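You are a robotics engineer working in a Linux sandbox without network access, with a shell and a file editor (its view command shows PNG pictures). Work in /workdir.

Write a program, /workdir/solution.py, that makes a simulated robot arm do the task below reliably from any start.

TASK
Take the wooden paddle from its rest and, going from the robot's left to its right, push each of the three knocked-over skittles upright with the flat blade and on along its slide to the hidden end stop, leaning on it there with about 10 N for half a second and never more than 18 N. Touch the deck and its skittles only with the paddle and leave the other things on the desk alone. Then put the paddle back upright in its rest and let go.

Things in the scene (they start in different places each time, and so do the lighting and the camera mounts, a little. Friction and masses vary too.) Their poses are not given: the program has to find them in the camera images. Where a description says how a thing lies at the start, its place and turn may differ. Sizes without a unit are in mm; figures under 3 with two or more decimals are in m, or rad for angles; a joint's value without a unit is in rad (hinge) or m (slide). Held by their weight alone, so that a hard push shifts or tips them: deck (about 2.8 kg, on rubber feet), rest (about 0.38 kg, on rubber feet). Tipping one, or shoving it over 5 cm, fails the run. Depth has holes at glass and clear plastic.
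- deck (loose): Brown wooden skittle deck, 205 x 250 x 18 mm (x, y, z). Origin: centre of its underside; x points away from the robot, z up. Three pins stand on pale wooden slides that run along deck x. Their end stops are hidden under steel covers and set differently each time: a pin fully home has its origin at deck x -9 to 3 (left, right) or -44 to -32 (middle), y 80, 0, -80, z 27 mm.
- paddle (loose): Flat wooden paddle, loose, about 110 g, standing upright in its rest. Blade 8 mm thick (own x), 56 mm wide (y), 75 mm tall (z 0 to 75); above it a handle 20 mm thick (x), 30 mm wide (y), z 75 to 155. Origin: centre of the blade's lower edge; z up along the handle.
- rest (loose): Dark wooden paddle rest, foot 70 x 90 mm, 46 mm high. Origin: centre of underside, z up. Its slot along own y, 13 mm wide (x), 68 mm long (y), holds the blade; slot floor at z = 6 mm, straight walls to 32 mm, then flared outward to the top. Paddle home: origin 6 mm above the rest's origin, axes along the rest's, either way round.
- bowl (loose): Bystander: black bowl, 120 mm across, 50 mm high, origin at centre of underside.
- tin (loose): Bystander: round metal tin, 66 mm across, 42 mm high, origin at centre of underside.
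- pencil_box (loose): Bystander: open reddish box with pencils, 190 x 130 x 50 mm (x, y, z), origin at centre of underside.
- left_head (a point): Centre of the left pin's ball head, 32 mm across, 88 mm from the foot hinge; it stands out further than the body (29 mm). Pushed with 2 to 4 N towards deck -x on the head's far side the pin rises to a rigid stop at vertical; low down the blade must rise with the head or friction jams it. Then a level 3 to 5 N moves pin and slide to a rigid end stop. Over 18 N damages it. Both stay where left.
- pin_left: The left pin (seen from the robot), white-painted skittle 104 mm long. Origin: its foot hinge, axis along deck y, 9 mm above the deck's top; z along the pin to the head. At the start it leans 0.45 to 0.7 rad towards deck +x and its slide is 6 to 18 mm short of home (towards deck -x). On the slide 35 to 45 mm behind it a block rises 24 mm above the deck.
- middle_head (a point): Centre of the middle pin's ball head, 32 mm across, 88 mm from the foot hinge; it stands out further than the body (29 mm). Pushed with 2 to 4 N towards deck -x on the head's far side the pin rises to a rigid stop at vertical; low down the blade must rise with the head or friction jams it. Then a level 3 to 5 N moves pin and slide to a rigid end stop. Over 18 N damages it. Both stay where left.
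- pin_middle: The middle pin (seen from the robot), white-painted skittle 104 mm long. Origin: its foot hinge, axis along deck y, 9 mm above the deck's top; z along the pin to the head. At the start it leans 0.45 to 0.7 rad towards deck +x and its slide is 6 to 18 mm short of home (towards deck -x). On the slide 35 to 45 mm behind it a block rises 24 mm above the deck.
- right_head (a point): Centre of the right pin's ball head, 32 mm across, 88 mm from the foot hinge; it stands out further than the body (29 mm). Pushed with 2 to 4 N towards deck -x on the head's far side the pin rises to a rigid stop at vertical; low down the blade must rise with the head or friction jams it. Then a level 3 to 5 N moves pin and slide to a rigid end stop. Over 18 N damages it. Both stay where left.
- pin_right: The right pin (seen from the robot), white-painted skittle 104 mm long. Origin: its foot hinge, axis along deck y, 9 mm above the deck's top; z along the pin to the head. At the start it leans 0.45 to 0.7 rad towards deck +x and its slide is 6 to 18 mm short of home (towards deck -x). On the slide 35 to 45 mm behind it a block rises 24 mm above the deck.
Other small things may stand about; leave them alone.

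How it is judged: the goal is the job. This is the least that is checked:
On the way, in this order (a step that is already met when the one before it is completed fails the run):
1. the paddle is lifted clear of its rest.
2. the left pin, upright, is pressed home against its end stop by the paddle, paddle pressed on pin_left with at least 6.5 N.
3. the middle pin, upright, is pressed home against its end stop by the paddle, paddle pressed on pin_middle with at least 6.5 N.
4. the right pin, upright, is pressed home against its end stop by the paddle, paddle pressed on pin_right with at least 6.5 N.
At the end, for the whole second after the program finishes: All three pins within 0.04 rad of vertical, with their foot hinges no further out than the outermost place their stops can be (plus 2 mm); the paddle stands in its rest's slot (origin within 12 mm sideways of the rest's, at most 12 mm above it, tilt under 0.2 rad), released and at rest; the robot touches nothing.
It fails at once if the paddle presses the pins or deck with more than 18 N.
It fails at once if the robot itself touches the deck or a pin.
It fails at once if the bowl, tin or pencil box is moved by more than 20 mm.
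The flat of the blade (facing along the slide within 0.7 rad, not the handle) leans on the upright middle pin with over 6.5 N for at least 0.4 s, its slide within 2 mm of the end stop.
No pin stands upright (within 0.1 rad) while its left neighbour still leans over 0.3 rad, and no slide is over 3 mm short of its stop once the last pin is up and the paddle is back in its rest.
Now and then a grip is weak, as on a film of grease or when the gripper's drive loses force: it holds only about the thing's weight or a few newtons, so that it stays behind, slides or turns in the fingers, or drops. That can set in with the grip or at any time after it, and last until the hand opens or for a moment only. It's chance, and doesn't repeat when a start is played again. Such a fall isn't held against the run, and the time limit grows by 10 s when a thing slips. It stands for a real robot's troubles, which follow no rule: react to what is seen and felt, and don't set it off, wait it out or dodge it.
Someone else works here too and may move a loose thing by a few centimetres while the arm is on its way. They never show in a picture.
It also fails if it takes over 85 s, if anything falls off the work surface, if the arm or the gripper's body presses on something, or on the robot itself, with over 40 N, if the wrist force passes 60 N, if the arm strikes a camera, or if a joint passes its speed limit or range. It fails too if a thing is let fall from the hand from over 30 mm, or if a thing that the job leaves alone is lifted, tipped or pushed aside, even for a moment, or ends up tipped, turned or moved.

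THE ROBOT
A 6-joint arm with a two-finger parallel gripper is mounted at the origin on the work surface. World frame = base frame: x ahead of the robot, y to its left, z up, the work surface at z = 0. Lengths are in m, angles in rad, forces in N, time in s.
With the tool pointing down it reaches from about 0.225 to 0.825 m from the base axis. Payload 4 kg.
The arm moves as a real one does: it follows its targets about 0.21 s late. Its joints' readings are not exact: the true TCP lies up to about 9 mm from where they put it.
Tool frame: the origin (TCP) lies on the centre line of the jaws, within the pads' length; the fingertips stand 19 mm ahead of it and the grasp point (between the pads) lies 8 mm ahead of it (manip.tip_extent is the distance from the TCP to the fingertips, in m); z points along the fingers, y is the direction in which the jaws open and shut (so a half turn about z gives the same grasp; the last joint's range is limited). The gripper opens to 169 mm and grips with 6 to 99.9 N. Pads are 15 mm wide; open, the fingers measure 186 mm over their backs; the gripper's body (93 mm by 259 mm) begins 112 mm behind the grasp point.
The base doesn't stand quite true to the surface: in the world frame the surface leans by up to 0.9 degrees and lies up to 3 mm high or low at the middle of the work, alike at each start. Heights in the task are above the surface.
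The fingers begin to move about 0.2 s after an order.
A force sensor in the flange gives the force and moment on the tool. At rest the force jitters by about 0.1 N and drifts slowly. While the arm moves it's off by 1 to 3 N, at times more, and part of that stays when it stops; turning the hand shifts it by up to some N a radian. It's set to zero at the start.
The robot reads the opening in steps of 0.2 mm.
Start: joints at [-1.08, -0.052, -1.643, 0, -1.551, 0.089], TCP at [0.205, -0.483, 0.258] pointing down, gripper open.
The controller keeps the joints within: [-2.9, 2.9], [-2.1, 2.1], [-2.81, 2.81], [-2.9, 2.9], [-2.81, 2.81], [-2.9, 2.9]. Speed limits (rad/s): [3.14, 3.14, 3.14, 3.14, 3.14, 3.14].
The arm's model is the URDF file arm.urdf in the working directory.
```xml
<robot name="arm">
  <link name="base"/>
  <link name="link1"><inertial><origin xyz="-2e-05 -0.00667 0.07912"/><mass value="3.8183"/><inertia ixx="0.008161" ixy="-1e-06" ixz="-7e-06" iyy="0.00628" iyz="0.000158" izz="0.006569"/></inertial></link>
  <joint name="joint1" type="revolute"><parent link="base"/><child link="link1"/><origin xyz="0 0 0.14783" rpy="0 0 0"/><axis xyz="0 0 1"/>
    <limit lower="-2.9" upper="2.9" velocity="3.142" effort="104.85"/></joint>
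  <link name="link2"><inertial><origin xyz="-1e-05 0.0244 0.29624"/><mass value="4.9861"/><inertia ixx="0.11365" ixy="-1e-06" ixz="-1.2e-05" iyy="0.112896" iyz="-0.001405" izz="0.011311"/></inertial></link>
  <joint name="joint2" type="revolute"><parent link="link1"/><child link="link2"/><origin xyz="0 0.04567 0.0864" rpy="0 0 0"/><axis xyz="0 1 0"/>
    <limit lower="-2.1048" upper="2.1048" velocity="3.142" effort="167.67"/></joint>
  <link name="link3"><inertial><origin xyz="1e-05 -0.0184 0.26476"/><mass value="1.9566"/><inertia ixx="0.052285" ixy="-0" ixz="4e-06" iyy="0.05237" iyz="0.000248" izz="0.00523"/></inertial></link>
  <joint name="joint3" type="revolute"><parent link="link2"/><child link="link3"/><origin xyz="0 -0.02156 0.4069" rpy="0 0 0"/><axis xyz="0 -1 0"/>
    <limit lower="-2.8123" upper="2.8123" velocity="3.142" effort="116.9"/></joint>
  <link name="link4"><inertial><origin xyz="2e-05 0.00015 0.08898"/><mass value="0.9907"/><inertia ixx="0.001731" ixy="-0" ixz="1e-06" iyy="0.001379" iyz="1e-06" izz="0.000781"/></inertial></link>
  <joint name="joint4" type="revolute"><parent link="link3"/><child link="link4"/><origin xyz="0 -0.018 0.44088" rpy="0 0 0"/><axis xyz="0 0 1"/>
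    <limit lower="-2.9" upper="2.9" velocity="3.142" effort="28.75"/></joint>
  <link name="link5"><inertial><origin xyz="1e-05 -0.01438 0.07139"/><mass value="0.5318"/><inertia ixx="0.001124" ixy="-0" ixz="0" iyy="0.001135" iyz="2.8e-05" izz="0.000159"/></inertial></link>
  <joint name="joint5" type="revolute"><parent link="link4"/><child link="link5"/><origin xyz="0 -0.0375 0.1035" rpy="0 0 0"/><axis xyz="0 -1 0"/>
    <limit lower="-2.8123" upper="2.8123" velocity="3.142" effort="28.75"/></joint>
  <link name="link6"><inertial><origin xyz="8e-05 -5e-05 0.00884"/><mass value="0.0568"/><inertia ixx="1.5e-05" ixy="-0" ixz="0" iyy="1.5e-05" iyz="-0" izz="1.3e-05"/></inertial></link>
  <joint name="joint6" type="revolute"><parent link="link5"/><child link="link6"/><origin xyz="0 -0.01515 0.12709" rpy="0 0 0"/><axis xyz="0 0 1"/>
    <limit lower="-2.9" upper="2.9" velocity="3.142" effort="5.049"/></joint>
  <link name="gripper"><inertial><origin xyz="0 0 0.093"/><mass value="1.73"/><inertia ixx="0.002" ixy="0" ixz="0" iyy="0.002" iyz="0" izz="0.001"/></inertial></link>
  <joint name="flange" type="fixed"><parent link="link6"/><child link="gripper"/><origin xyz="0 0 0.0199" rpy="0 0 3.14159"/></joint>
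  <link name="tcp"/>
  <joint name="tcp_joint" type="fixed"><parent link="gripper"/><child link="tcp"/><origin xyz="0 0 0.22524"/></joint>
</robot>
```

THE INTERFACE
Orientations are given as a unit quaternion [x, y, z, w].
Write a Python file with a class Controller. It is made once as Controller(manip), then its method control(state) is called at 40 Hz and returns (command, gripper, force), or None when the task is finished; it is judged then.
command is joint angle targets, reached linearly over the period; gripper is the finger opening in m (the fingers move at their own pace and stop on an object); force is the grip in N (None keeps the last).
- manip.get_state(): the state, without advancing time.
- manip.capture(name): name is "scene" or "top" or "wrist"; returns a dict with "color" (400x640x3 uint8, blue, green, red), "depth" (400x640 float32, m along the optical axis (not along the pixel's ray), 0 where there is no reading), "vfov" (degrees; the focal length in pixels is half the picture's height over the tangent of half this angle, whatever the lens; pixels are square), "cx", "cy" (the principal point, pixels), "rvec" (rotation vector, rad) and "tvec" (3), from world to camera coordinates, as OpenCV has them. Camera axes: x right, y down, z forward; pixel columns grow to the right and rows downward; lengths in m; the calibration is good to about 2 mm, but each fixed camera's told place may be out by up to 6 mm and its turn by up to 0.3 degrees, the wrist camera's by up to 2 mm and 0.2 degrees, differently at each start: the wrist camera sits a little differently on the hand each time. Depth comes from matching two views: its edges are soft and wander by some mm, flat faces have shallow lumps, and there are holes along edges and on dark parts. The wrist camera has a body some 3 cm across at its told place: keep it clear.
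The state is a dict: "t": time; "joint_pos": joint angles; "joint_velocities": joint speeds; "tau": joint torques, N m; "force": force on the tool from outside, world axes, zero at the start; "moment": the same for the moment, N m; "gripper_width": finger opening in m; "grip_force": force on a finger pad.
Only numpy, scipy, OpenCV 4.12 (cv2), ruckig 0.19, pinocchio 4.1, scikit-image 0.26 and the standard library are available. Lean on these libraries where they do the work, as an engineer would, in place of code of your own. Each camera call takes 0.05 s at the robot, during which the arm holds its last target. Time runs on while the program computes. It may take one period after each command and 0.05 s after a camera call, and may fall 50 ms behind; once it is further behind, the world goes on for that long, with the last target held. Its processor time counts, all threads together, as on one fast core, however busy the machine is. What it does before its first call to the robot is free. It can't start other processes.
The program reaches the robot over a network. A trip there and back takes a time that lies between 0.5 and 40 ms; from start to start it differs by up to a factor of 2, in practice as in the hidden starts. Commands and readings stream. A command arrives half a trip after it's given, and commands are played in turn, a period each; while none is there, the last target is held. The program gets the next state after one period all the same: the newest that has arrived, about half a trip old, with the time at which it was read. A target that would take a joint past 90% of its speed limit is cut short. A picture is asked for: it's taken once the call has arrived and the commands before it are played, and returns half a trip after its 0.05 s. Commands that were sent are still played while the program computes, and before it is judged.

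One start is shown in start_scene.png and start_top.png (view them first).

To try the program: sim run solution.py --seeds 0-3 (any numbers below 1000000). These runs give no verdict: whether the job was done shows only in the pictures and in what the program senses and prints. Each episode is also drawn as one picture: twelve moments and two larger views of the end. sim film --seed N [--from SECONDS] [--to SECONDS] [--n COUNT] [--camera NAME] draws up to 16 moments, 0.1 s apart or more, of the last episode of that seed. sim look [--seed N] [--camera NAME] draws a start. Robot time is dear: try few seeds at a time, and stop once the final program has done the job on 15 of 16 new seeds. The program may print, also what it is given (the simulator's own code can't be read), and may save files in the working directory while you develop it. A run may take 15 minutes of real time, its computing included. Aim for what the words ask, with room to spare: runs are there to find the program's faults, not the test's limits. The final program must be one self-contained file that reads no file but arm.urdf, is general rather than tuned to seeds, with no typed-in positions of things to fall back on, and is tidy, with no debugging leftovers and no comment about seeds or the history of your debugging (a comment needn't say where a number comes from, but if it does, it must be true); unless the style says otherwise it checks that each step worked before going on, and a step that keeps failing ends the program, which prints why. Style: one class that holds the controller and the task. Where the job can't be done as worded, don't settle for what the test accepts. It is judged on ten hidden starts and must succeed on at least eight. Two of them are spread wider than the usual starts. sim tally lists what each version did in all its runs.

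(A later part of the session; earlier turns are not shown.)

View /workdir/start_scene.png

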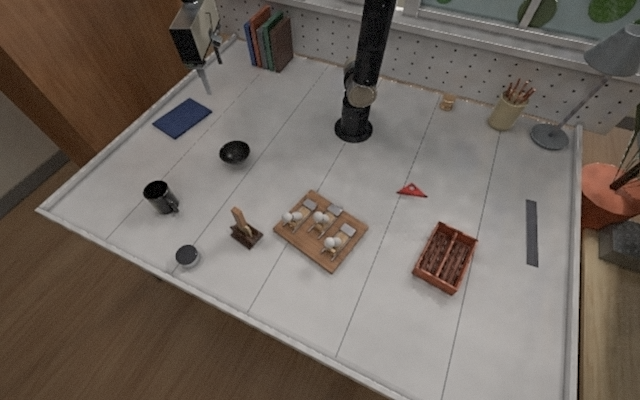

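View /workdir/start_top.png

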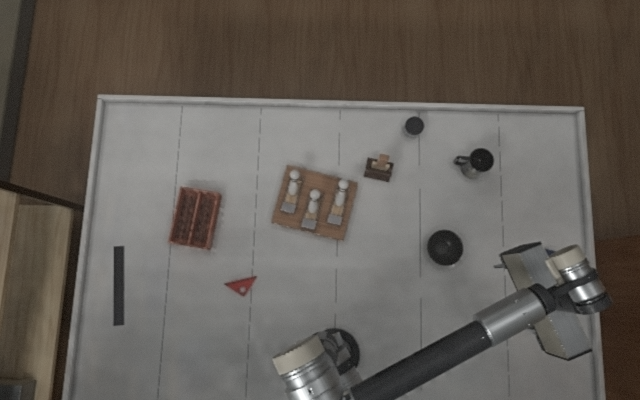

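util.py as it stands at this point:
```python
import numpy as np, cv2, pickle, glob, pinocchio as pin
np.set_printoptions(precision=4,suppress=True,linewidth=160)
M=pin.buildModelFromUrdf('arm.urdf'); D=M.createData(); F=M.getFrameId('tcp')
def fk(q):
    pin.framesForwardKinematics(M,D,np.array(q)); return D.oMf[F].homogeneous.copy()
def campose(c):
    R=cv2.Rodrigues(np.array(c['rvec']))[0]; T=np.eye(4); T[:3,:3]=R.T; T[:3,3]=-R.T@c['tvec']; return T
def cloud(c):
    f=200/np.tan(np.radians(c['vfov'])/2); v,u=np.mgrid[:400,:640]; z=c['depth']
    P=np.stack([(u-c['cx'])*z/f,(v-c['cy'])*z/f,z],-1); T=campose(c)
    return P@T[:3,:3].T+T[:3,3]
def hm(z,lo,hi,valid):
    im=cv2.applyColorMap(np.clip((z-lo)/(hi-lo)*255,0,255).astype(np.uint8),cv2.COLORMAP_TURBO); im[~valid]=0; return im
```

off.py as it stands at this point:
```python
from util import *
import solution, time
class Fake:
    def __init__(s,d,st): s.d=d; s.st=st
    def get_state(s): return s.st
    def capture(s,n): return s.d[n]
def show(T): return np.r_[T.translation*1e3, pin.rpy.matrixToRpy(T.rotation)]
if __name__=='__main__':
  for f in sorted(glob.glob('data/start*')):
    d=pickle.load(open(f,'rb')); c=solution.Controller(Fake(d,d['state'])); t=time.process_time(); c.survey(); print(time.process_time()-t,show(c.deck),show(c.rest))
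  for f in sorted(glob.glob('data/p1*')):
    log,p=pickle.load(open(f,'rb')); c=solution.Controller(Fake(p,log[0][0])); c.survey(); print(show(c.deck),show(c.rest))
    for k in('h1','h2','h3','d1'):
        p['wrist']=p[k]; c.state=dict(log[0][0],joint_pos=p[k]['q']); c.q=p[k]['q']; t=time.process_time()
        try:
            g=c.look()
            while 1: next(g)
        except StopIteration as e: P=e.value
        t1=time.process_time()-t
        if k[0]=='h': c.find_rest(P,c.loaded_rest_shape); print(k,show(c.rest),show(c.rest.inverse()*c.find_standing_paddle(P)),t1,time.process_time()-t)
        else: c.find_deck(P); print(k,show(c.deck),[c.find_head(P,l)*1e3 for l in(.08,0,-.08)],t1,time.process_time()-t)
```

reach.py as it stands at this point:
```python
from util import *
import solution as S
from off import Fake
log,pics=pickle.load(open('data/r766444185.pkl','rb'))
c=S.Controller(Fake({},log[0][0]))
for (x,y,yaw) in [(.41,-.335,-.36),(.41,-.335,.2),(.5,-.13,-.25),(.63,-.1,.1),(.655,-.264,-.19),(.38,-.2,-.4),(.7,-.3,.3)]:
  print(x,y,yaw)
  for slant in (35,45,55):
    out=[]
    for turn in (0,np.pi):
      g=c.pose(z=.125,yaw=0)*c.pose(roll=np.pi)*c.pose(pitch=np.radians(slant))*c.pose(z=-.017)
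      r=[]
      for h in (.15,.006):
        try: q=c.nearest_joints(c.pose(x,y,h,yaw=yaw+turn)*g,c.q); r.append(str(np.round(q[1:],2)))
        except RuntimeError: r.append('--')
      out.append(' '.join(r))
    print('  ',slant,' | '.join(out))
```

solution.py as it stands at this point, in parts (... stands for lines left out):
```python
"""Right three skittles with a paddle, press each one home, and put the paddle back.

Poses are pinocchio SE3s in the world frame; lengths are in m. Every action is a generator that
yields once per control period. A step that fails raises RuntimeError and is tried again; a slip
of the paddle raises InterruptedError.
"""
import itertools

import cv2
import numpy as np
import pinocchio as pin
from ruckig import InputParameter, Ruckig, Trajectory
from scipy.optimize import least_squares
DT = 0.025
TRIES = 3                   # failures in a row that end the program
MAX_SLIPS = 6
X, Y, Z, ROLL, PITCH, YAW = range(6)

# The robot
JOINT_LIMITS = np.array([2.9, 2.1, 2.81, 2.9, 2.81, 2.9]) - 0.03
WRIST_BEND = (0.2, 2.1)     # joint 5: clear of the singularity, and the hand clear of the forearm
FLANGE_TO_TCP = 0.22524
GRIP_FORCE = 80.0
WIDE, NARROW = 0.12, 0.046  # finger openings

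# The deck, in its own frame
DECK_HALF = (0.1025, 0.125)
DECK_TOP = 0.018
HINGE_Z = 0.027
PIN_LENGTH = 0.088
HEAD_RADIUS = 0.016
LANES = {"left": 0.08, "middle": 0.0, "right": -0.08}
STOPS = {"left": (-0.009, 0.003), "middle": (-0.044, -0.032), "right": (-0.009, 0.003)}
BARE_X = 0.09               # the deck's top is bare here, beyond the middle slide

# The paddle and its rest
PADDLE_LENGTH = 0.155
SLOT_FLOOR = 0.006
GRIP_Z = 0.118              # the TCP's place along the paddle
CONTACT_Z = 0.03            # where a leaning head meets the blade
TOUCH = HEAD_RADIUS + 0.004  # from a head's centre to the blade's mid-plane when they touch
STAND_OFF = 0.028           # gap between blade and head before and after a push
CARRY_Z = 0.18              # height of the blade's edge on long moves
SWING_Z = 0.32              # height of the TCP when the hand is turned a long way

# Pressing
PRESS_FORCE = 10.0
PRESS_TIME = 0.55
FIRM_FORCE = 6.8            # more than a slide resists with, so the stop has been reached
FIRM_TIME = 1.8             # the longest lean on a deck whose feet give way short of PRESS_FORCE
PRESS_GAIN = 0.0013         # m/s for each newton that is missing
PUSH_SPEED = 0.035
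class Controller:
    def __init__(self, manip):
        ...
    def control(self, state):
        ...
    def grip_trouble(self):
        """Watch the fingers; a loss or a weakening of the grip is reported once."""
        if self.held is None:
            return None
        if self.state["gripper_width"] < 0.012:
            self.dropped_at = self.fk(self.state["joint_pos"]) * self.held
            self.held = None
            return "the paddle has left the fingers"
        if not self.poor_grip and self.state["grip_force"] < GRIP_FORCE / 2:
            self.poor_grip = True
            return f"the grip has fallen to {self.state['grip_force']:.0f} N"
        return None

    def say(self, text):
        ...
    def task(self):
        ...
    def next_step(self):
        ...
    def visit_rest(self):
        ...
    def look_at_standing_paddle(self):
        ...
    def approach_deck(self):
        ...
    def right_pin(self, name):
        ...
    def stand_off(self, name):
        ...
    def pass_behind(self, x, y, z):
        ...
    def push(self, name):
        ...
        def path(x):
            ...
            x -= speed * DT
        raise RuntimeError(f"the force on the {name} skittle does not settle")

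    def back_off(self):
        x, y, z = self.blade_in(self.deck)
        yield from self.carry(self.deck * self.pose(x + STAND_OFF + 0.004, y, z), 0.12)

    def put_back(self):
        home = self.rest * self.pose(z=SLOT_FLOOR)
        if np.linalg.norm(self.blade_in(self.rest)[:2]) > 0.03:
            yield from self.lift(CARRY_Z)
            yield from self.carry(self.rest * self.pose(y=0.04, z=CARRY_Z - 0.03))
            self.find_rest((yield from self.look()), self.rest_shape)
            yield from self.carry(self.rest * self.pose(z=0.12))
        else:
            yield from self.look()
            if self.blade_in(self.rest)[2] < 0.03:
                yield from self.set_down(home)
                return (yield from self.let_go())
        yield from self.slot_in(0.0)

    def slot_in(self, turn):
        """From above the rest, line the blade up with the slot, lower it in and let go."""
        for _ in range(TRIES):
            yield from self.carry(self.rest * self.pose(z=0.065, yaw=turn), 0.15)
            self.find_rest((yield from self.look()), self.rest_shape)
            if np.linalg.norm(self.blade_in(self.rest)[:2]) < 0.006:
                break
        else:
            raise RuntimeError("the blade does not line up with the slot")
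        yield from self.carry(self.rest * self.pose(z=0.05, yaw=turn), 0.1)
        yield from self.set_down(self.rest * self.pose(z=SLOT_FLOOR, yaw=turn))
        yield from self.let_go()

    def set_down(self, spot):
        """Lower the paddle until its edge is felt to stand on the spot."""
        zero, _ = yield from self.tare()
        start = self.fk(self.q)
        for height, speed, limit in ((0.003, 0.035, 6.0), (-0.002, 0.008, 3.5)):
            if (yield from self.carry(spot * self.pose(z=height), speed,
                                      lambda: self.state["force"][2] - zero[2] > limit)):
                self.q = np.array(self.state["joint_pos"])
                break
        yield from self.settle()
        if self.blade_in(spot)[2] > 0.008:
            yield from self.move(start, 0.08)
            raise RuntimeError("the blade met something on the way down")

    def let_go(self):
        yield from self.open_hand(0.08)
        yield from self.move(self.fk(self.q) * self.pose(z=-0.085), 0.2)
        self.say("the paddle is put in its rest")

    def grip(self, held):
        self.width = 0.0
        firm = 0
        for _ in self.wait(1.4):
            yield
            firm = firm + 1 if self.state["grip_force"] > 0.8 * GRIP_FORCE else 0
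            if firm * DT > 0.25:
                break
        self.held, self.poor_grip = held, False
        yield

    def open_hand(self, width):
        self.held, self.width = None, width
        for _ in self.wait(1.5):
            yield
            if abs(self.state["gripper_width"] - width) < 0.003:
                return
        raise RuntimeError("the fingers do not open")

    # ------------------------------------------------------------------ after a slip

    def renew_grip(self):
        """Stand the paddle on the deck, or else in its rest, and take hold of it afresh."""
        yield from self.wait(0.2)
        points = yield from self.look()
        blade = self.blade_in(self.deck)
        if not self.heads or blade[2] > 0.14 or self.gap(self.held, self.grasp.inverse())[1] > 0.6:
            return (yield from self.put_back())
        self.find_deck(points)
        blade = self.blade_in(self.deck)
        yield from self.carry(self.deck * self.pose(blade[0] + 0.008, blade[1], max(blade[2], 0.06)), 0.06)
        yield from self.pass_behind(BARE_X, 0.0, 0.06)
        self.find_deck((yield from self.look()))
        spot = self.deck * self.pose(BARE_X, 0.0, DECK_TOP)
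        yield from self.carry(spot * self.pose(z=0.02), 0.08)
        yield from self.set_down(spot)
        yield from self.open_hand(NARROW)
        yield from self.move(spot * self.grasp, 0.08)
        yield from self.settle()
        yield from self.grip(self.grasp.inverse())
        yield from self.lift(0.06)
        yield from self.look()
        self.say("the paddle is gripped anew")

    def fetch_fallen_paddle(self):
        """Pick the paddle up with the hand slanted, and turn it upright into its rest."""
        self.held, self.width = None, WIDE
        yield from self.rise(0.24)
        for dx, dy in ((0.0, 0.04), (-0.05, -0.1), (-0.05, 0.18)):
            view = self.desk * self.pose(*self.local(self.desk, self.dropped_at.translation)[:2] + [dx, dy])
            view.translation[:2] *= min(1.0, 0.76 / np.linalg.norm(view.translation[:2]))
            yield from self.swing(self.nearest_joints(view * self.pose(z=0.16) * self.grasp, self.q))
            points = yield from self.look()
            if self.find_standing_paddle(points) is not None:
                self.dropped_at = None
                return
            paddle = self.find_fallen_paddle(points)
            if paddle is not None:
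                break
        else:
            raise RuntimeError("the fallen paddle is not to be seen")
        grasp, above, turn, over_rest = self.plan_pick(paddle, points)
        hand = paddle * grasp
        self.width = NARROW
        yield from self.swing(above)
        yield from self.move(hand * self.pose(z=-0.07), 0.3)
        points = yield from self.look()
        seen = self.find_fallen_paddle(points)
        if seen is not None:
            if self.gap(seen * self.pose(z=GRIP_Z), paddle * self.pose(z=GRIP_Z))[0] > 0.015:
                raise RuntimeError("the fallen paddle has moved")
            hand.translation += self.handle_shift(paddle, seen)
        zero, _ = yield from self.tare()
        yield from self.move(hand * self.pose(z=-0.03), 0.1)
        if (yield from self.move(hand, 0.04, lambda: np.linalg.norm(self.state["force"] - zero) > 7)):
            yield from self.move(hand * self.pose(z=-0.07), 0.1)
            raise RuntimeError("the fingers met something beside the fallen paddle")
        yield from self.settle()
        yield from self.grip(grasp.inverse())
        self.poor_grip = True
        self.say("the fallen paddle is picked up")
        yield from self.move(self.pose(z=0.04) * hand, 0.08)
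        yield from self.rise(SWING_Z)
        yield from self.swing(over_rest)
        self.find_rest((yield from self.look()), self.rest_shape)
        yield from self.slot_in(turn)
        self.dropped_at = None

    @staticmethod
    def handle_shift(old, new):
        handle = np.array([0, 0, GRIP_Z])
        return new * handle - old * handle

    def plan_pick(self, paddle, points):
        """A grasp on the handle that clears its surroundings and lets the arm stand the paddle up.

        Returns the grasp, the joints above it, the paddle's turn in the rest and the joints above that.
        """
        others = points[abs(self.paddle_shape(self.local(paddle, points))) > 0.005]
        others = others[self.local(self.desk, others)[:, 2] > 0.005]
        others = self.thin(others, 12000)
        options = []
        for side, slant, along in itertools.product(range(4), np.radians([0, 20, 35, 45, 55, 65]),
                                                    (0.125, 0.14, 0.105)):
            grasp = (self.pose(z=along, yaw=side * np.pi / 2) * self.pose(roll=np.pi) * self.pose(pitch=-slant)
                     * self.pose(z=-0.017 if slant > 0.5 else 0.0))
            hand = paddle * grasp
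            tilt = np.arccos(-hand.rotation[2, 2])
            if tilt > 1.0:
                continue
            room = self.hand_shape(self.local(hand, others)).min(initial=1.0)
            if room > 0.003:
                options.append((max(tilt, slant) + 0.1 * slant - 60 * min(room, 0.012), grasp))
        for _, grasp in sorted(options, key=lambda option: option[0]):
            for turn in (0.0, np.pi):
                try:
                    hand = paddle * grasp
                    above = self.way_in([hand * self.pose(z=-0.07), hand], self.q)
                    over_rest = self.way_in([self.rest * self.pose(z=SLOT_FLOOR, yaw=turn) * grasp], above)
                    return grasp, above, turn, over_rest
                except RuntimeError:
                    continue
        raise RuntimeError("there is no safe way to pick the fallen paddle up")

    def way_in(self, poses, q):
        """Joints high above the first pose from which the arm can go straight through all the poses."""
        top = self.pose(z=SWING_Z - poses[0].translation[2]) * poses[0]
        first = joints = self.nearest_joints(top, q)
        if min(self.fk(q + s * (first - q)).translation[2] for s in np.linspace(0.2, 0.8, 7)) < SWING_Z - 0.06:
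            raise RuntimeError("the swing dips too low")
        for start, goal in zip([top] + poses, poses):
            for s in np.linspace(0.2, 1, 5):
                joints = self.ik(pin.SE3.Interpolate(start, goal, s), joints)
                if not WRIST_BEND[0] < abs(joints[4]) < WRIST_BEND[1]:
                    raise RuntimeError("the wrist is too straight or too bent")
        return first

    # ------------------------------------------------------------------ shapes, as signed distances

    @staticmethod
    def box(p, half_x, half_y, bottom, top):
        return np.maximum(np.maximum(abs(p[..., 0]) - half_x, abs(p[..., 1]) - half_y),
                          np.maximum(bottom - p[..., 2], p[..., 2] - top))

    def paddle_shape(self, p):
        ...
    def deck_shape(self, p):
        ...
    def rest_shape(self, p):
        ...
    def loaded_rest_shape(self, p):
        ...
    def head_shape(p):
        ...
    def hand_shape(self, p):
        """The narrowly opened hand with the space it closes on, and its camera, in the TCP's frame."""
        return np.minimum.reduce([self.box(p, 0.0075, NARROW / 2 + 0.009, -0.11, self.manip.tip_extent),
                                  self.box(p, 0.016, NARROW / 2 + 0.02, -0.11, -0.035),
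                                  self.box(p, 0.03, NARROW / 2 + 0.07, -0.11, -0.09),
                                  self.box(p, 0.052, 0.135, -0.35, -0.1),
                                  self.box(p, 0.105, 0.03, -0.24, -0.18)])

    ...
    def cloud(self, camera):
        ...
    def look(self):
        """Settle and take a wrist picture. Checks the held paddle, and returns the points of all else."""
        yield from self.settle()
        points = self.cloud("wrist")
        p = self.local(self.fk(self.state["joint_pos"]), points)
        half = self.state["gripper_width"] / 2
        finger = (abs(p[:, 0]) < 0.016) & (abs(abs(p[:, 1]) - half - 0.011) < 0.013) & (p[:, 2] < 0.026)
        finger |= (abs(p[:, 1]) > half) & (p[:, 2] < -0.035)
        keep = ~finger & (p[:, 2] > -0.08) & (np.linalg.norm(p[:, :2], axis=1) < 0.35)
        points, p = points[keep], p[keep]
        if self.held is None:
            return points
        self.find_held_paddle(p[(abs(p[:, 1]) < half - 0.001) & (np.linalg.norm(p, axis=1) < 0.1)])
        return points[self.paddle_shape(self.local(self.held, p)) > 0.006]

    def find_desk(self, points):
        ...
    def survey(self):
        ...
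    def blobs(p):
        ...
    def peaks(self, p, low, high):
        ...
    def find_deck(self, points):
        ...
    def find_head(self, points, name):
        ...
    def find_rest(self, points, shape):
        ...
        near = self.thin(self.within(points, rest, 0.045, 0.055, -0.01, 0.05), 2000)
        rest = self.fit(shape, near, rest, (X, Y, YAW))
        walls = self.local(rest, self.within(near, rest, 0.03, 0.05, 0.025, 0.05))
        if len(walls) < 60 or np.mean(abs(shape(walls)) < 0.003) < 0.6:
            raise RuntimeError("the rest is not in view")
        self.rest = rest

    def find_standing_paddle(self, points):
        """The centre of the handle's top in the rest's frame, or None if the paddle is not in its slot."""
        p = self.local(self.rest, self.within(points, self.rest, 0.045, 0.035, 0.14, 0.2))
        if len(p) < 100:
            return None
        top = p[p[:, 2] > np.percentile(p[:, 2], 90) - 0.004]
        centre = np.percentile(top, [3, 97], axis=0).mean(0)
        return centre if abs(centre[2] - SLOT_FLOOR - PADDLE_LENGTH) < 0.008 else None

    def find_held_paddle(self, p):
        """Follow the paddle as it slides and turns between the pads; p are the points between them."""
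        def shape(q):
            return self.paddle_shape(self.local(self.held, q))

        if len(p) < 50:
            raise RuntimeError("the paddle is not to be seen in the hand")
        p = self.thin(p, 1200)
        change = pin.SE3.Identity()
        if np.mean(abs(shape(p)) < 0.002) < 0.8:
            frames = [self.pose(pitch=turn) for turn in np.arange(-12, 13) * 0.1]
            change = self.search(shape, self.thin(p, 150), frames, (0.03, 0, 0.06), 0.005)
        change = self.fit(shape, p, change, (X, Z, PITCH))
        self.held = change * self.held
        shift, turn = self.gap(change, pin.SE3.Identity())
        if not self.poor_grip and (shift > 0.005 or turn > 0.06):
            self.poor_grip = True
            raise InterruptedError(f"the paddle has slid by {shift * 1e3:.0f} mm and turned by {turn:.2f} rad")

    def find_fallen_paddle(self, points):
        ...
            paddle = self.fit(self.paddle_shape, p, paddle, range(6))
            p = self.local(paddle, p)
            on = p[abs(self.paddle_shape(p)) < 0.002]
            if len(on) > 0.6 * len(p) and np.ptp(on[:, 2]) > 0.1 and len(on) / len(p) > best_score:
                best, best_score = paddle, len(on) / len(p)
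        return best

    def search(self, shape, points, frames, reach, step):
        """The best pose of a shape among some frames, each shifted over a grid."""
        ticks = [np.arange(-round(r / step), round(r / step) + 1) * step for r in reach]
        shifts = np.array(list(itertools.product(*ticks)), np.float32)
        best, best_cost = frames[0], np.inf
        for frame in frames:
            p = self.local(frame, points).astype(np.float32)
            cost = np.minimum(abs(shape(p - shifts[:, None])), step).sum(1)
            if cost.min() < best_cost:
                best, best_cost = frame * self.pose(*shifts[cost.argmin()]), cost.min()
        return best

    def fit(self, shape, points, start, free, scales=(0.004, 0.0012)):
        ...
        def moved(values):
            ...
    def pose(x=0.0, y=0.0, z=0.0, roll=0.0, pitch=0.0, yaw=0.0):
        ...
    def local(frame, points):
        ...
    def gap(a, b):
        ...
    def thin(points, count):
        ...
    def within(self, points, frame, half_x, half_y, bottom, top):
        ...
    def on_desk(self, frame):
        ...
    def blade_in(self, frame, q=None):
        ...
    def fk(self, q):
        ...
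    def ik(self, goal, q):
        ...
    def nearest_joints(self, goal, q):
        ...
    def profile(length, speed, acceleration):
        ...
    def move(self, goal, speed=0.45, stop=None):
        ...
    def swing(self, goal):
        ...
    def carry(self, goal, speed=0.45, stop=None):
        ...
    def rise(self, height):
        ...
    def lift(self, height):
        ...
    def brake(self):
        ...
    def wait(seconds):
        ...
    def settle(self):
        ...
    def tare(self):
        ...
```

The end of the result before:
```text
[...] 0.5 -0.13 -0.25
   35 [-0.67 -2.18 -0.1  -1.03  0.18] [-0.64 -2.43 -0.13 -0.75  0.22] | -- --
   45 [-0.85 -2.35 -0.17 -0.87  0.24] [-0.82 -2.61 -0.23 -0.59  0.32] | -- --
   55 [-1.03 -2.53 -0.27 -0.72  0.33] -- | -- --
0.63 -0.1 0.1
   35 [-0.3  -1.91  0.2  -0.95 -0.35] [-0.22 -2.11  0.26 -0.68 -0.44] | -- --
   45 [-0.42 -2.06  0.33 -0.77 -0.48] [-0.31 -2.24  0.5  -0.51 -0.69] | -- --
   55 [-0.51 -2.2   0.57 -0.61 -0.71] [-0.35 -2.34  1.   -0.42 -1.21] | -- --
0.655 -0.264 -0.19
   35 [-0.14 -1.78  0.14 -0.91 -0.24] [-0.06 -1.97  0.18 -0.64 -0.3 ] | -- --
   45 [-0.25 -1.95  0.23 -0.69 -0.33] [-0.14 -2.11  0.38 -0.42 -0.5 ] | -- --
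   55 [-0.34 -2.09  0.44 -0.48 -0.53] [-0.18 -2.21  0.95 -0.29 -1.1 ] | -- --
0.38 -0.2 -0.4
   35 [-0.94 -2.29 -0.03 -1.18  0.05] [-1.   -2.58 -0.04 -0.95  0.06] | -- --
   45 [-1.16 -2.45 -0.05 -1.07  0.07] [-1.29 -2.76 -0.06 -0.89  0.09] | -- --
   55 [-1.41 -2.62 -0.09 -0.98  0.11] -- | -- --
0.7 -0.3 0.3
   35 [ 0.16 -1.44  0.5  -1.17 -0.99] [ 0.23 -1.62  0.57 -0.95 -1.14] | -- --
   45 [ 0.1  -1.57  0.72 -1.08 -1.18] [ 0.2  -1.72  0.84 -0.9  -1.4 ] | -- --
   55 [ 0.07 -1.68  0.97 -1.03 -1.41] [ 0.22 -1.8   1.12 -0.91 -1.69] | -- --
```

```bash
cd /workdir; python - <<'E'
s=open('solution.py').read()
def between(a,b,new):
    global s
    i=s.index(a); j=s.index(b,i); s=s[:i]+new+s[j:]
def rep(a,b):
    global s
    assert a in s,a
    s=s.replace(a,b)
rep("WRIST_BEND = (0.2, 2.1)     # joint 5: clear of the singularity, and the hand clear of the forearm\n","")
rep("BARE_X = 0.09 ","BARE_X = 0.07 ")
rep("STAND_OFF = 0.028 ","STAND_OFF = 0.04  ")
rep("x + STAND_OFF + 0.004, y, z), 0.12)","x + STAND_OFF, y, z), 0.12)")
between("    def put_back(self):","    def set_down",'''    def put_back(self):
        """Carry the paddle to its rest, line the blade up with the slot, lower it in and let go."""
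        slanted = self.gap(self.held, self.grasp.inverse())[1] > 0.3
        blade = self.blade_in(self.rest)
        if np.linalg.norm(blade[:2]) > 0.03 or blade[2] > 0.1:
            if slanted:
                yield from self.rise(SWING_Z)
                yield from self.swing(self.way_to_rest(self.held.inverse(), self.q))
                view = self.over_slot(0.1)
            else:
                yield from self.lift(CARRY_Z)
                view = self.rest * self.pose(z=0.15)
            # The blade is held to one side, so that the camera sees all of the rest.
            aside = (view * self.held.inverse()).rotation[:2, 0]
            yield from self.carry(self.pose(*-0.045 * aside / np.linalg.norm(aside)) * view)
            self.find_rest((yield from self.look()), self.rest_shape)
            yield from self.carry(self.over_slot(0.09))
        else:
            yield from self.look()
        if self.blade_in(self.rest)[2] > 0.03:
            for _ in range(TRIES):
                yield from self.carry(self.over_slot(0.06), 0.15)
                points = yield from self.look()
                if not slanted:
                    self.find_rest(points, self.rest_shape)
                if np.linalg.norm(self.blade_in(self.rest)[:2]) < 0.006:
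                    break
            else:
                raise RuntimeError("the blade does not line up with the slot")
            yield from self.carry(self.over_slot(0.05), 0.1)
        yield from self.set_down(self.over_slot(SLOT_FLOOR))
        yield from self.open_hand(0.08)
        yield from self.move(self.fk(self.q) * self.pose(z=-0.085), 0.2)
        self.say("the paddle is put in its rest")

    def over_slot(self, height):
        """The paddle upright at a height over the rest, the way round that it is nearest to now."""
        facing = (self.rest.inverse() * self.fk(self.q) * self.held).rotation[0, 0]
        return self.rest * self.pose(z=height, yaw=0.0 if facing > 0 else np.pi)

''')
between("    def let_go(self):","    def open_hand",'''    def grip(self, held):
        """Close on the handle, and open and close again if the pads do not report a firm grip."""
        opening = min(self.width, 0.07)
        for _ in range(TRIES):
            self.width = 0.0
            forces = []
            for _ in self.wait(1.5):
                yield
                if forces or self.state["grip_force"] > 1.0:
                    forces.append(self.state["grip_force"])
                if len(forces) * DT > 0.4:
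                    break
            if self.state["grip_force"] > 0.8 * GRIP_FORCE or self.state["gripper_width"] < EMPTY:
                self.held, self.poor_grip, self.dropped_at = held, False, None
                return (yield)
            self.say(f"the grip is only {self.state['grip_force']:.0f} N; gripping again")
            yield from self.open_hand(opening)
        raise RuntimeError("the fingers get no firm grip")

''')
rep('''["gripper_width"] < 0.012:''','''["gripper_width"] < EMPTY:''')
rep("WIDE, NARROW = 0.12, 0.046  # finger openings\n","WIDE, NARROW = 0.12, 0.046  # finger openings\nEMPTY = 0.012               # with the fingers closer than this the handle is not between them\n")
between("    def renew_grip(self):","    # ------------------------------------------------------------------ shapes",'''    def renew_grip(self):
        """Put the paddle down, to take hold of it afresh.

        That is done in the rest, except while the last pin is being pushed: the paddle is not to
        go back with that pin half done, so it is stood on the bare part of the deck.
        """
        yield from self.wait(0.2)
        yield from self.look()
        x, y, z = self.blade_in(self.deck)
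        at_pins = self.heads and z < 0.14 and abs(y) < DECK_HALF[1]
        if at_pins:
            yield from self.carry(self.deck * self.pose(x + 0.008, y, max(z, 0.06)), 0.06)
        if not at_pins or len(self.todo) > 1 or self.gap(self.held, self.grasp.inverse())[1] > 0.6:
            return (yield from self.put_back())
        yield from self.pass_behind(BARE_X, 0.0, 0.06)
        self.find_deck((yield from self.look()))
        spot = self.deck * self.pose(BARE_X, 0.0, DECK_TOP)
        yield from self.carry(spot * self.pose(z=0.02), 0.08)
        yield from self.set_down(spot)
        self.dropped_at = spot
        yield from self.open_hand(NARROW)
        yield from self.move(spot * self.grasp, 0.08)
        yield from self.settle()
        yield from self.grip(self.grasp.inverse())
        yield from self.lift(0.06)
        yield from self.look()
        self.say("the paddle is gripped anew")

    def fetch_fallen_paddle(self):
        """Pick the paddle up with the hand slanted, so that it can be turned upright into its rest."""
        yield from self.rise(0.26)
        self.width = WIDE
        for aside in ((0.0, 0.04), (-0.05, -0.1), (-0.05, 0.18)):
            spot = self.dropped_at.translation[:2] + aside
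            view = self.desk * self.pose(*spot * min(1.0, 0.76 / np.linalg.norm(spot)))
            yield from self.swing(self.nearest_joints(view * self.pose(z=0.16) * self.grasp, self.q))
            points = yield from self.look()
            if self.gap(view, self.deck)[0] < 0.15:
                self.find_deck(points)
            if self.find_standing_paddle(points) is not None:
                self.dropped_at = None
                return
            paddle = self.find_fallen_paddle(points)
            if paddle is not None:
                break
        else:
            raise RuntimeError("the fallen paddle is not to be seen")
        self.dropped_at = paddle * self.pose(z=PADDLE_LENGTH / 2)
        grasp, above = self.plan_pick(paddle, points)
        self.width = NARROW
        yield from self.swing(above)
        yield from self.move(paddle * grasp * self.pose(z=-0.07), 0.3)
        hand = self.refit_fallen_paddle((yield from self.look()), paddle) * grasp
        yield from self.move(hand * self.pose(z=-0.035), 0.1)
        zero, _ = yield from self.tare()
        if (yield from self.move(hand, 0.04, lambda: np.linalg.norm(self.state["force"] - zero) > 7)):
            yield from self.move(hand * self.pose(z=-0.07), 0.1)
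            raise RuntimeError("the fingers met something beside the fallen paddle")
        yield from self.settle()
        yield from self.grip(grasp.inverse())
        self.poor_grip, self.heads = True, {}
        yield from self.move(self.pose(z=0.04) * hand, 0.08)
        self.say("the fallen paddle is picked up")

    def plan_pick(self, paddle, points):
        """A grasp that clears its surroundings and lets the arm stand the paddle up, and the joints above it."""
        others = points[abs(self.paddle_shape(self.local(paddle, points))) > 0.005]
        others = self.thin(others[self.local(self.desk, others)[:, 2] > 0.005], 12000)
        options = []
        for side, slant, along in itertools.product(
                range(4), np.radians([0, 20, -20, 35, -35, 45, -45, 55, -55, 65, -65]), (0.125, 0.14, 0.105)):
            grasp = self.pose(z=along, yaw=side * np.pi / 2) * self.pose(roll=np.pi) * self.pose(pitch=slant)
            if abs(slant) > 0.5:
                grasp = grasp * self.pose(z=0.002 - self.manip.tip_extent)
            hand = paddle * grasp
            tilt = np.arccos(np.clip(-hand.rotation[2, 2], -1, 1))
            if tilt < 1.0:
                room = self.hand_shape(self.local(hand, others)).min(initial=1.0)
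                if room > 0.003:
                    options.append((max(tilt, abs(slant)) + 0.1 * abs(slant) - 60 * min(room, 0.012), grasp))
        for _, grasp in sorted(options, key=lambda option: option[0]):
            with contextlib.suppress(RuntimeError):
                above = self.way_in([paddle * grasp * self.pose(z=-0.07), paddle * grasp], self.q)
                self.way_to_rest(grasp, above)
                return grasp, above
        raise RuntimeError("there is no safe way to pick the fallen paddle up")

    def way_to_rest(self, grasp, q):
        """Joints above the rest from which the paddle, in this grasp, can be lowered into the slot."""
        ways = []
        for turn in (0.0, np.pi):
            with contextlib.suppress(RuntimeError):
                ways.append(self.way_in([self.rest * self.pose(z=SLOT_FLOOR, yaw=turn) * grasp], q))
        if not ways:
            raise RuntimeError("the arm cannot stand the paddle in its rest with this grasp")
        return min(ways, key=lambda joints: abs(joints - q).max())

    def way_in(self, poses, q):
        """Joints high above the first pose, reached from q, from which the arm can go straight through all."""
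        top = self.pose(z=SWING_Z - poses[0].translation[2]) * poses[0]
        first = joints = self.nearest_joints(top, q)
        for s in np.linspace(0.2, 0.8, 7):
            between = q + s * (first - q)
            if self.fk(between).translation[2] < SWING_Z - 0.05 or self.cramped(between):
                raise RuntimeError("the swing is not clear")
        for start, goal in zip([top] + poses, poses):
            for s in np.linspace(0, 1, 6):
                joints = self.ik(pin.SE3.Interpolate(start, goal, s), joints)
                if abs(joints[4]) < 0.2 or self.cramped(joints):
                    raise RuntimeError("the way down is not clear")
        return first

    def cramped(self, q):
        """Whether the elbow leans far back, or the hand comes near the forearm."""
        hand = self.fk(q)
        forearm = np.linspace(self.data.oMi[3].translation, self.data.oMi[4].translation, 12)
        return q[1] < -0.75 or self.hand_shape(self.local(hand, forearm)).min() < 0.065

''')
rep("import itertools","import contextlib\nimport itertools")
rep("self.box(p, 0.052, 0.135, -0.35, -0.1)","self.box(p, 0.052, 0.135, -0.225, -0.1)")
rep('''        self.find_held_paddle(p[(abs(p[:, 1]) < half - 0.001) & (np.linalg.norm(p, axis=1) < 0.1)])
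''','''        self.find_held_paddle(p)
''')
between("    def find_held_paddle","    def search(",'''    def find_held_paddle(self, points):
        """Follow the paddle as it slides and turns between the pads; the points are in the TCP's frame."""
        def shape(p):
            return self.paddle_shape(self.local(self.held, p))

        between = abs(points[:, 1]) < self.state["gripper_width"] / 2 - 0.001
        p = self.thin(points[between & (np.linalg.norm(points, axis=1) < 0.1)], 1200)
        if len(p) < 50:
            raise RuntimeError("the paddle is not to be seen in the hand")
        change = pin.SE3.Identity()
        if np.mean(abs(shape(p)) < 0.002) < 0.8:
            frames = [self.pose(pitch=turn) for turn in np.arange(-12, 13) * 0.1]
            change = self.search(shape, self.thin(p, 150), frames, (0.03, 0, 0.06), 0.005)
        change = self.fit(shape, p, change, (X, Z, PITCH))
        self.held = change * self.held
        top = self.held * self.pose(z=PADDLE_LENGTH)
        if top.translation[2] > -0.005 and abs(top.rotation[1, 0]) > 0.9:
            # Caught by the fingertips alone, the paddle can also hang askew across the jaws.
            p = self.thin(self.within(points, self.held, 0.04, 0.035, 0.04, PADDLE_LENGTH), 1200)
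            down = self.pose(z=-PADDLE_LENGTH)
            frames = [top * self.pose(pitch=turn) * down for turn in np.arange(-15, 16) * 0.02]
            self.held = self.search(self.paddle_shape, p, frames, (0, 0, 0), 0.003)
        shift, turn = self.gap(change, pin.SE3.Identity())
        if not self.poor_grip and (shift > 0.005 or turn > 0.06):
            self.poor_grip = True
            raise InterruptedError(f"the paddle has slid by {shift * 1e3:.0f} mm and turned by {turn:.2f} rad")

    def loose_wood(self, points):
        """The wood-coloured points of the latest picture that belong neither to the deck nor to the rest."""
        seen = self.local(self.shot["world"].inverse(), points)
        pixels = seen[:, :2] / seen[:, 2:] * self.shot["focal"] + [self.shot["cx"], self.shot["cy"]]
        u, v = np.rint(pixels).astype(int).T
        hue, saturation, _ = cv2.cvtColor(cv2.blur(self.shot["color"], (3, 3)), cv2.COLOR_BGR2HSV)[v, u].T
        wood = points[(saturation > 60) & (hue < 35) & (self.local(self.desk, points)[:, 2] > 0.006)]
        wood = wood[self.box(self.local(self.deck, wood), *DECK_HALF, -1.0, 0.024) > 0.006]
        return wood[self.rest_shape(self.local(self.rest, wood)) > 0.004]

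    def find_fallen_paddle(self, points):
        """The pose of the loose piece of wood that is shaped most like the paddle, or None."""
        best, best_share = None, 0.6
        for blob in self.blobs(self.loose_wood(points)):
            if len(blob) < 250:
                continue
            p = self.thin(blob, 1000)
            axes = np.linalg.eigh(np.cov(p.T))[1]
            middle = pin.SE3(axes * np.linalg.det(axes), p.mean(0))
            frames = [middle * self.pose(roll=end + turn) * self.pose(yaw=spin) * self.pose(z=-0.07)
                      for end in (0, np.pi) for turn in (-0.25, 0, 0.25) for spin in np.arange(6) * np.pi / 6]
            paddle = self.search(self.paddle_shape, self.thin(p, 120), frames, (0.012, 0.018, 0.042), 0.006)
            paddle = self.fit(self.paddle_shape, p, paddle, range(6))
            p = self.local(paddle, p)
            on = p[abs(self.paddle_shape(p)) < 0.002]
            if len(on) > best_share * len(p) and np.ptp(on[:, 2]) > 0.1:
                best, best_share = paddle, len(on) / len(p)
        return best

    def refit_fallen_paddle(self, points, paddle):
        """Correct the paddle's place from close by, with the arm as it will be for the pick."""
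        p = self.thin(self.within(self.loose_wood(points), paddle, 0.025, 0.04, -0.01, PADDLE_LENGTH + 0.015), 1500)
        paddle = self.fit(self.paddle_shape, p, paddle, (X, Y, Z))
        if np.mean(abs(self.paddle_shape(self.local(paddle, p))) < 0.003) < 0.6:
            raise RuntimeError("the fallen paddle is not where it was")
        return paddle

''')
open('solution.py','w').write(s)
E
sed -i 's/^    def find_standing_paddle/    def refit_fallen_paddle(s,p,a):\n        r=super().refit_fallen_paddle(p,a); s.say(f"   refit {_sh(a.inverse()*r)}"); return r\n&/' wrap.py
cat > reach.py <<'E'
from util import *
import solution as S, time
from off import Fake
log,pics=pickle.load(open('data/r766444185.pkl','rb'))
F=Fake({},log[0][0]); F.tip_extent=.019
c=S.Controller(F); c.desk=c.pose()
for (x,y,yaw) in [(.41,-.335,-.36),(.5,-.13,-.25),(.63,-.1,.1),(.655,-.264,-.19),(.38,-.2,-.4),(.7,-.3,.3)]:
  c.rest=c.pose(x,y,yaw=yaw); out=[]; t=time.time()
  for px,py in [(.42,-.2),(.55,-.1),(.55,.15),(.73,.1)]:
    c.q=c.nearest_joints(c.pose(px,py,.16)*c.grasp,c.q); r=''
    for a in np.arange(16)*np.pi/8:
      P=c.pose(px,py,.01,yaw=a)*c.pose(pitch=np.pi/2)*c.pose(z=-.08)
      try: c.plan_pick(P,np.zeros((5,3))); r+='#'
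      except RuntimeError: r+='.'
    out.append(r)
  print(x,y,yaw,out,(time.time()-t)/64)
E
python reach.py
```

```text
0.41 -0.335 -0.36 ['.........#.#....', '.........#..#...', '..........##.#..', '......#####.....'] 0.031323499977588654
0.5 -0.13 -0.25 ['................', '......#.........', '.......#..#.....', '.......####.....'] 0.03637241944670677
0.63 -0.1 0.1 ['........#####...', '.##....######...', '...#....#######.', '....#########...'] 0.029786866158246994
0.655 -0.264 -0.19 ['........#####...', '.......######...', '........#######.', '....#########...'] 0.030683886259794235
0.38 -0.2 -0.4 ['................', '................', '................', '................'] 0.03969850018620491
0.7 -0.3 0.3 ['........#####...', '.......######...', '........#######.', '........#####...'] 0.033083099871873856
```

```bash
cd /workdir; cat > reach2.py <<'E'
exec(open('reach.py').read().split('for (x,y')[0])
c.rest=c.pose(.5,-.13,yaw=-.25)
px,py=.55,.15
q0=c.nearest_joints(c.pose(px,py,.16)*c.grasp,c.q)
def info(a,b):
    z=[];cl=[];e=[]
    for s in np.linspace(0,1,9):
        q=a+s*(b-a); h=c.fk(q); z.append(h.translation[2]); e.append(q[1]); cl.append(c.hand_shape(c.local(h,np.linspace(c.data.oMi[3].translation,c.data.oMi[4].translation,12))).min())
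    return f"z {min(z[2:-1]):.3f} cl {min(cl):.3f} q2 {min(e):.2f} {np.round(b,2)}"
for a in np.arange(8)*np.pi/4:
  P=c.pose(px,py,.01,yaw=a)*c.pose(pitch=np.pi/2)*c.pose(z=-.08)
  for side in (0,2):
   for sl in (-.78,.78):
    g=c.pose(z=.125,yaw=side*np.pi/2)*c.pose(roll=np.pi)*c.pose(pitch=sl)*c.pose(z=-.017); h=P*g
    if h.rotation[2,2]>0: continue
    h=h*c.pose(z=-.07); 
    try: q1=c.nearest_joints(c.pose(z=.32-h.translation[2])*h,q0)
    except RuntimeError: print(a,sl,'--'); continue
    print(round(a,2),sl,info(q0,q1))
    for t in(0,np.pi):
      r=c.rest*c.pose(yaw=t)*g
      try: print('        ',info(q1,c.nearest_joints(c.pose(z=.32-r.translation[2])*r,q1)))
      except RuntimeError: pass
E
python reach2.py
```

```text
0.0 0.78 --
0.0 -0.78 --
0.7853981633974483 0.78 --
0.7853981633974483 -0.78 --
1.57 0.78 z 0.278 cl 0.056 q2 0.06 [ 0.81  0.55 -1.08 -0.59 -2.07 -0.9 ]
         z 0.323 cl 0.056 q2 -0.83 [-0.07 -0.83 -2.28 -0.16 -0.93  0.22]
1.57 -0.78 z 0.278 cl 0.056 q2 0.06 [ 0.81  0.55 -1.08 -0.59 -2.07  2.24]
         z 0.302 cl 0.023 q2 0.55 [-0.19  0.65 -0.87  0.06 -2.4   0.08]
2.36 0.78 z 0.270 cl 0.126 q2 -0.10 [ 1.03 -0.1  -1.84 -0.76 -1.62 -1.28]
         z 0.287 cl 0.127 q2 -0.83 [-0.07 -0.83 -2.28 -0.16 -0.93  0.22]
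2.36 -0.78 z 0.270 cl 0.127 q2 -0.10 [ 1.03 -0.1  -1.84 -0.76 -1.62  1.86]
         z 0.305 cl 0.023 q2 -0.10 [-0.19  0.65 -0.87  0.06 -2.4   0.08]
3.14 0.78 z 0.299 cl 0.130 q2 -0.86 [ 0.86 -0.86 -2.34 -0.62 -1.16 -2.18]
         z 0.308 cl 0.173 q2 -0.86 [-0.07 -0.83 -2.28 -0.16 -0.93  0.22]
3.14 -0.78 z 0.299 cl 0.130 q2 -0.86 [ 0.86 -0.86 -2.34 -0.62 -1.16  0.96]
         z 0.329 cl 0.023 q2 -0.86 [-0.19  0.65 -0.87  0.06 -2.4   0.08]
3.93 0.78 z 0.285 cl 0.130 q2 -0.63 [-0.26 -0.63 -2.1   0.7  -1.28  2.02]
         z 0.283 cl 0.162 q2 -0.83 [-0.07 -0.83 -2.28 -0.16 -0.93  0.22]
3.93 -0.78 z 0.285 cl 0.130 q2 -0.63 [-0.26 -0.63 -2.1   0.7  -1.28 -1.12]
         z 0.321 cl 0.023 q2 -0.63 [-0.19  0.65 -0.87  0.06 -2.4   0.08]
4.71 0.78 z 0.267 cl 0.098 q2 0.06 [-0.33  0.12 -1.49  0.76 -1.78  1.31]
         z 0.281 cl 0.098 q2 -0.83 [-0.07 -0.83 -2.28 -0.16 -0.93  0.22]
4.71 -0.78 z 0.267 cl 0.098 q2 0.06 [-0.33  0.12 -1.49  0.76 -1.78 -1.83]
         z 0.297 cl 0.023 q2 0.12 [-0.19  0.65 -0.87  0.06 -2.4   0.08]
5.5 0.78 z 0.285 cl 0.039 q2 0.06 [-0.09  0.75 -0.68  0.64 -2.27  0.97]
         z 0.328 cl 0.039 q2 -0.83 [-0.07 -0.83 -2.28 -0.16 -0.93  0.22]
5.5 -0.78 z 0.285 cl 0.039 q2 0.06 [-0.09  0.75 -0.68  0.64 -2.27 -2.17]
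         z 0.306 cl 0.017 q2 0.65 [-0.19  0.65 -0.87  0.06 -2.4   0.08]
```

```bash
cd /workdir; python - <<'E'
s=open('solution.py').read()
def rep(a,b):
    global s
    assert a in s,a
    s=s.replace(a,b)
rep("self.box(p, 0.105, 0.03, -0.24, -0.18)])","self.box(p - [0.075, 0, 0], 0.03, 0.03, -0.235, -0.18)])")
rep("SWING_Z = 0.32 ","SWING_Z = 0.28 ")
rep("self.way_in([self.rest * self.pose(z=SLOT_FLOOR, yaw=turn) * grasp], q))","self.way_in([self.rest * self.pose(z=SLOT_FLOOR, yaw=turn) * grasp], q, grasp))")
rep("def way_in(self, poses, q):","def way_in(self, poses, q, grasp=None):")
rep('''            if self.fk(between).translation[2] < SWING_Z - 0.05 or self.cramped(between):
''','''            hand = self.fk(between)
            lowest = hand.translation[2] - 0.07
            if grasp is not None:
                lowest = min(lowest, (hand * grasp.inverse()).translation[2])
            if lowest < 0.145 or self.cramped(between):
''')
rep('''        """Whether the elbow leans far back, or the hand comes near the forearm."""''','''        """Whether the elbow swings far out behind the base, or the hand comes near the forearm."""''')
rep("return q[1] < -0.75 or self.hand_shape(self.local(hand, forearm)).min() < 0.065","return forearm[0, 0] < -0.32 or self.hand_shape(self.local(hand, forearm)).min() < 0.06")
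rep("55, -55, 65, -65]","55, -55, 65, -65, 75, -75]")
open('solution.py','w').write(s)
E
python reach.py
```

```text
0.41 -0.335 -0.36 ['##..##.#########', '################', '################', '...############.'] 0.025724884122610092
0.5 -0.13 -0.25 ['..#.##..##..###.', '...########.##..', '....#####.##.##.', '....#########...'] 0.033008817583322525
0.63 -0.1 0.1 ['#.....##########', '##....##########', '####...#########', '...############.'] 0.046237532049417496
0.655 -0.264 -0.19 ['##....#########.', '##....##########', '###....#########', '...############.'] 0.055589135736227036
0.38 -0.2 -0.4 ['....##..##.##...', '....#########...', '.....#########..', '....#########...'] 0.0385139025747776
0.7 -0.3 0.3 ['.......########.', '.......#########', '#.......########', '.........######.'] 0.054337650537490845
```

```bash
cd /workdir; cat > reach2.py <<'E'
exec(open('reach.py').read().split('for (x,y')[0])
for rest,(px,py),a in [((.63,-.1,.1),(.55,-.1),3),((.5,-.13,-.25),(.55,.15),1),((.5,-.13,-.25),(.55,.15),12),((.7,-.3,.3),(.55,-.1),4)]:
  c.rest=c.pose(*rest[:2],yaw=rest[2]); q0=c.nearest_joints(c.pose(px,py,.16)*c.grasp,c.q); print(rest,a)
  P=c.pose(px,py,.01,yaw=a*np.pi/8)*c.pose(pitch=np.pi/2)*c.pose(z=-.08)
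  for side in (0,2):
   for sl in np.radians([35,45,55,65,-35,-45,-55,-65]):
    g=c.pose(z=.125,yaw=side*np.pi/2)*c.pose(roll=np.pi)*c.pose(pitch=sl)*c.pose(z=-.017); h=P*g
    if h.rotation[2,2]>0: continue
    try: q1=c.way_in([h*c.pose(z=-.07),h],q0)
    except RuntimeError as e: print('  ',round(sl,2),'pick',e); continue
    r=[]
    for t in(0,np.pi):
      try: r.append(c.way_in([c.rest*c.pose(z=.006,yaw=t)*g],q1,g))
      except RuntimeError as e: r.append(str(e))
    print('  ',round(sl,2),np.round(q1,2),r)
E
python reach2.py
```

```text
(0.63, -0.1, 0.1) 3
   0.61 pick the way down is not clear
   0.79 [ 0.39  0.48 -1.24 -0.58 -1.97 -0.87] ['the swing is not clear', "a pose is out of the arm's reach"]
   0.96 [ 0.33  0.37 -1.29 -0.47 -1.87 -0.9 ] ['the swing is not clear', "a pose is out of the arm's reach"]
   1.13 [ 0.25  0.27 -1.36 -0.35 -1.78 -0.95] ['the swing is not clear', "a pose is out of the arm's reach"]
   -0.61 pick the way down is not clear
   -0.79 [ 0.39  0.48 -1.24 -0.58 -1.97  2.27] ['the swing is not clear', "a pose is out of the arm's reach"]
   -0.96 [ 0.33  0.37 -1.29 -0.47 -1.87  2.24] ['the swing is not clear', "a pose is out of the arm's reach"]
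   -1.13 [ 0.25  0.27 -1.36 -0.35 -1.78  2.19] ['the swing is not clear', "a pose is out of the arm's reach"]
(0.5, -0.13, -0.25) 1
   0.61 pick a pose is out of the arm's reach
   0.79 pick a pose is out of the arm's reach
   0.96 pick the way down is not clear
   1.13 [ 0.36  0.72 -0.71 -0.02 -2.15 -0.04] ['the way down is not clear', "a pose is out of the arm's reach"]
   -0.61 pick a pose is out of the arm's reach
   -0.79 pick a pose is out of the arm's reach
   -0.96 pick a pose is out of the arm's reach
   -1.13 pick a pose is out of the arm's reach
(0.5, -0.13, -0.25) 12
   0.61 [-0.41  0.21 -1.54  0.88 -1.79  1.18] ['the swing is not clear', "a pose is out of the arm's reach"]
   0.79 [-0.32  0.13 -1.55  0.74 -1.72  1.26] ['the swing is not clear', "a pose is out of the arm's reach"]
   0.96 [-0.21  0.07 -1.55  0.6  -1.65  1.37] ['the swing is not clear', "a pose is out of the arm's reach"]
   1.13 [-0.09  0.03 -1.55  0.43 -1.6   1.49] ['the swing is not clear', "a pose is out of the arm's reach"]
   -0.61 [-0.41  0.21 -1.54  0.88 -1.79 -1.97] ["a pose is out of the arm's reach", 'the swing is not clear']
   -0.79 [-0.32  0.13 -1.55  0.74 -1.72 -1.88] ["a pose is out of the arm's reach", 'the swing is not clear']
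   -0.96 [-0.21  0.07 -1.55  0.6  -1.65 -1.77] ['the swing is not clear', 'the swing is not clear']
   -1.13 [-0.09  0.03 -1.55  0.43 -1.6  -1.65] ['the swing is not clear', 'the swing is not clear']
(0.7, -0.3, 0.3) 4
   0.61 [ 0.58  0.27 -1.62 -0.79 -1.82 -0.97] ['the swing is not clear', "a pose is out of the arm's reach"]
   0.79 [ 0.51  0.18 -1.62 -0.68 -1.75 -1.04] ['the swing is not clear', "a pose is out of the arm's reach"]
   0.96 [ 0.43  0.11 -1.61 -0.55 -1.68 -1.13] ['the swing is not clear', "a pose is out of the arm's reach"]
   1.13 [ 0.32  0.05 -1.6  -0.41 -1.63 -1.24] ['the swing is not clear', "a pose is out of the arm's reach"]
   -0.61 [ 0.58  0.27 -1.62 -0.79 -1.82  2.18] ['the swing is not clear', "a pose is out of the arm's reach"]
   -0.79 [ 0.51  0.18 -1.62 -0.68 -1.75  2.1 ] ['the swing is not clear', "a pose is out of the arm's reach"]
   -0.96 [ 0.43  0.11 -1.61 -0.55 -1.68  2.01] ['the swing is not clear', "a pose is out of the arm's reach"]
   -1.13 [ 0.32  0.05 -1.6  -0.41 -1.63  1.9 ] ['the swing is not clear', "a pose is out of the arm's reach"]
```

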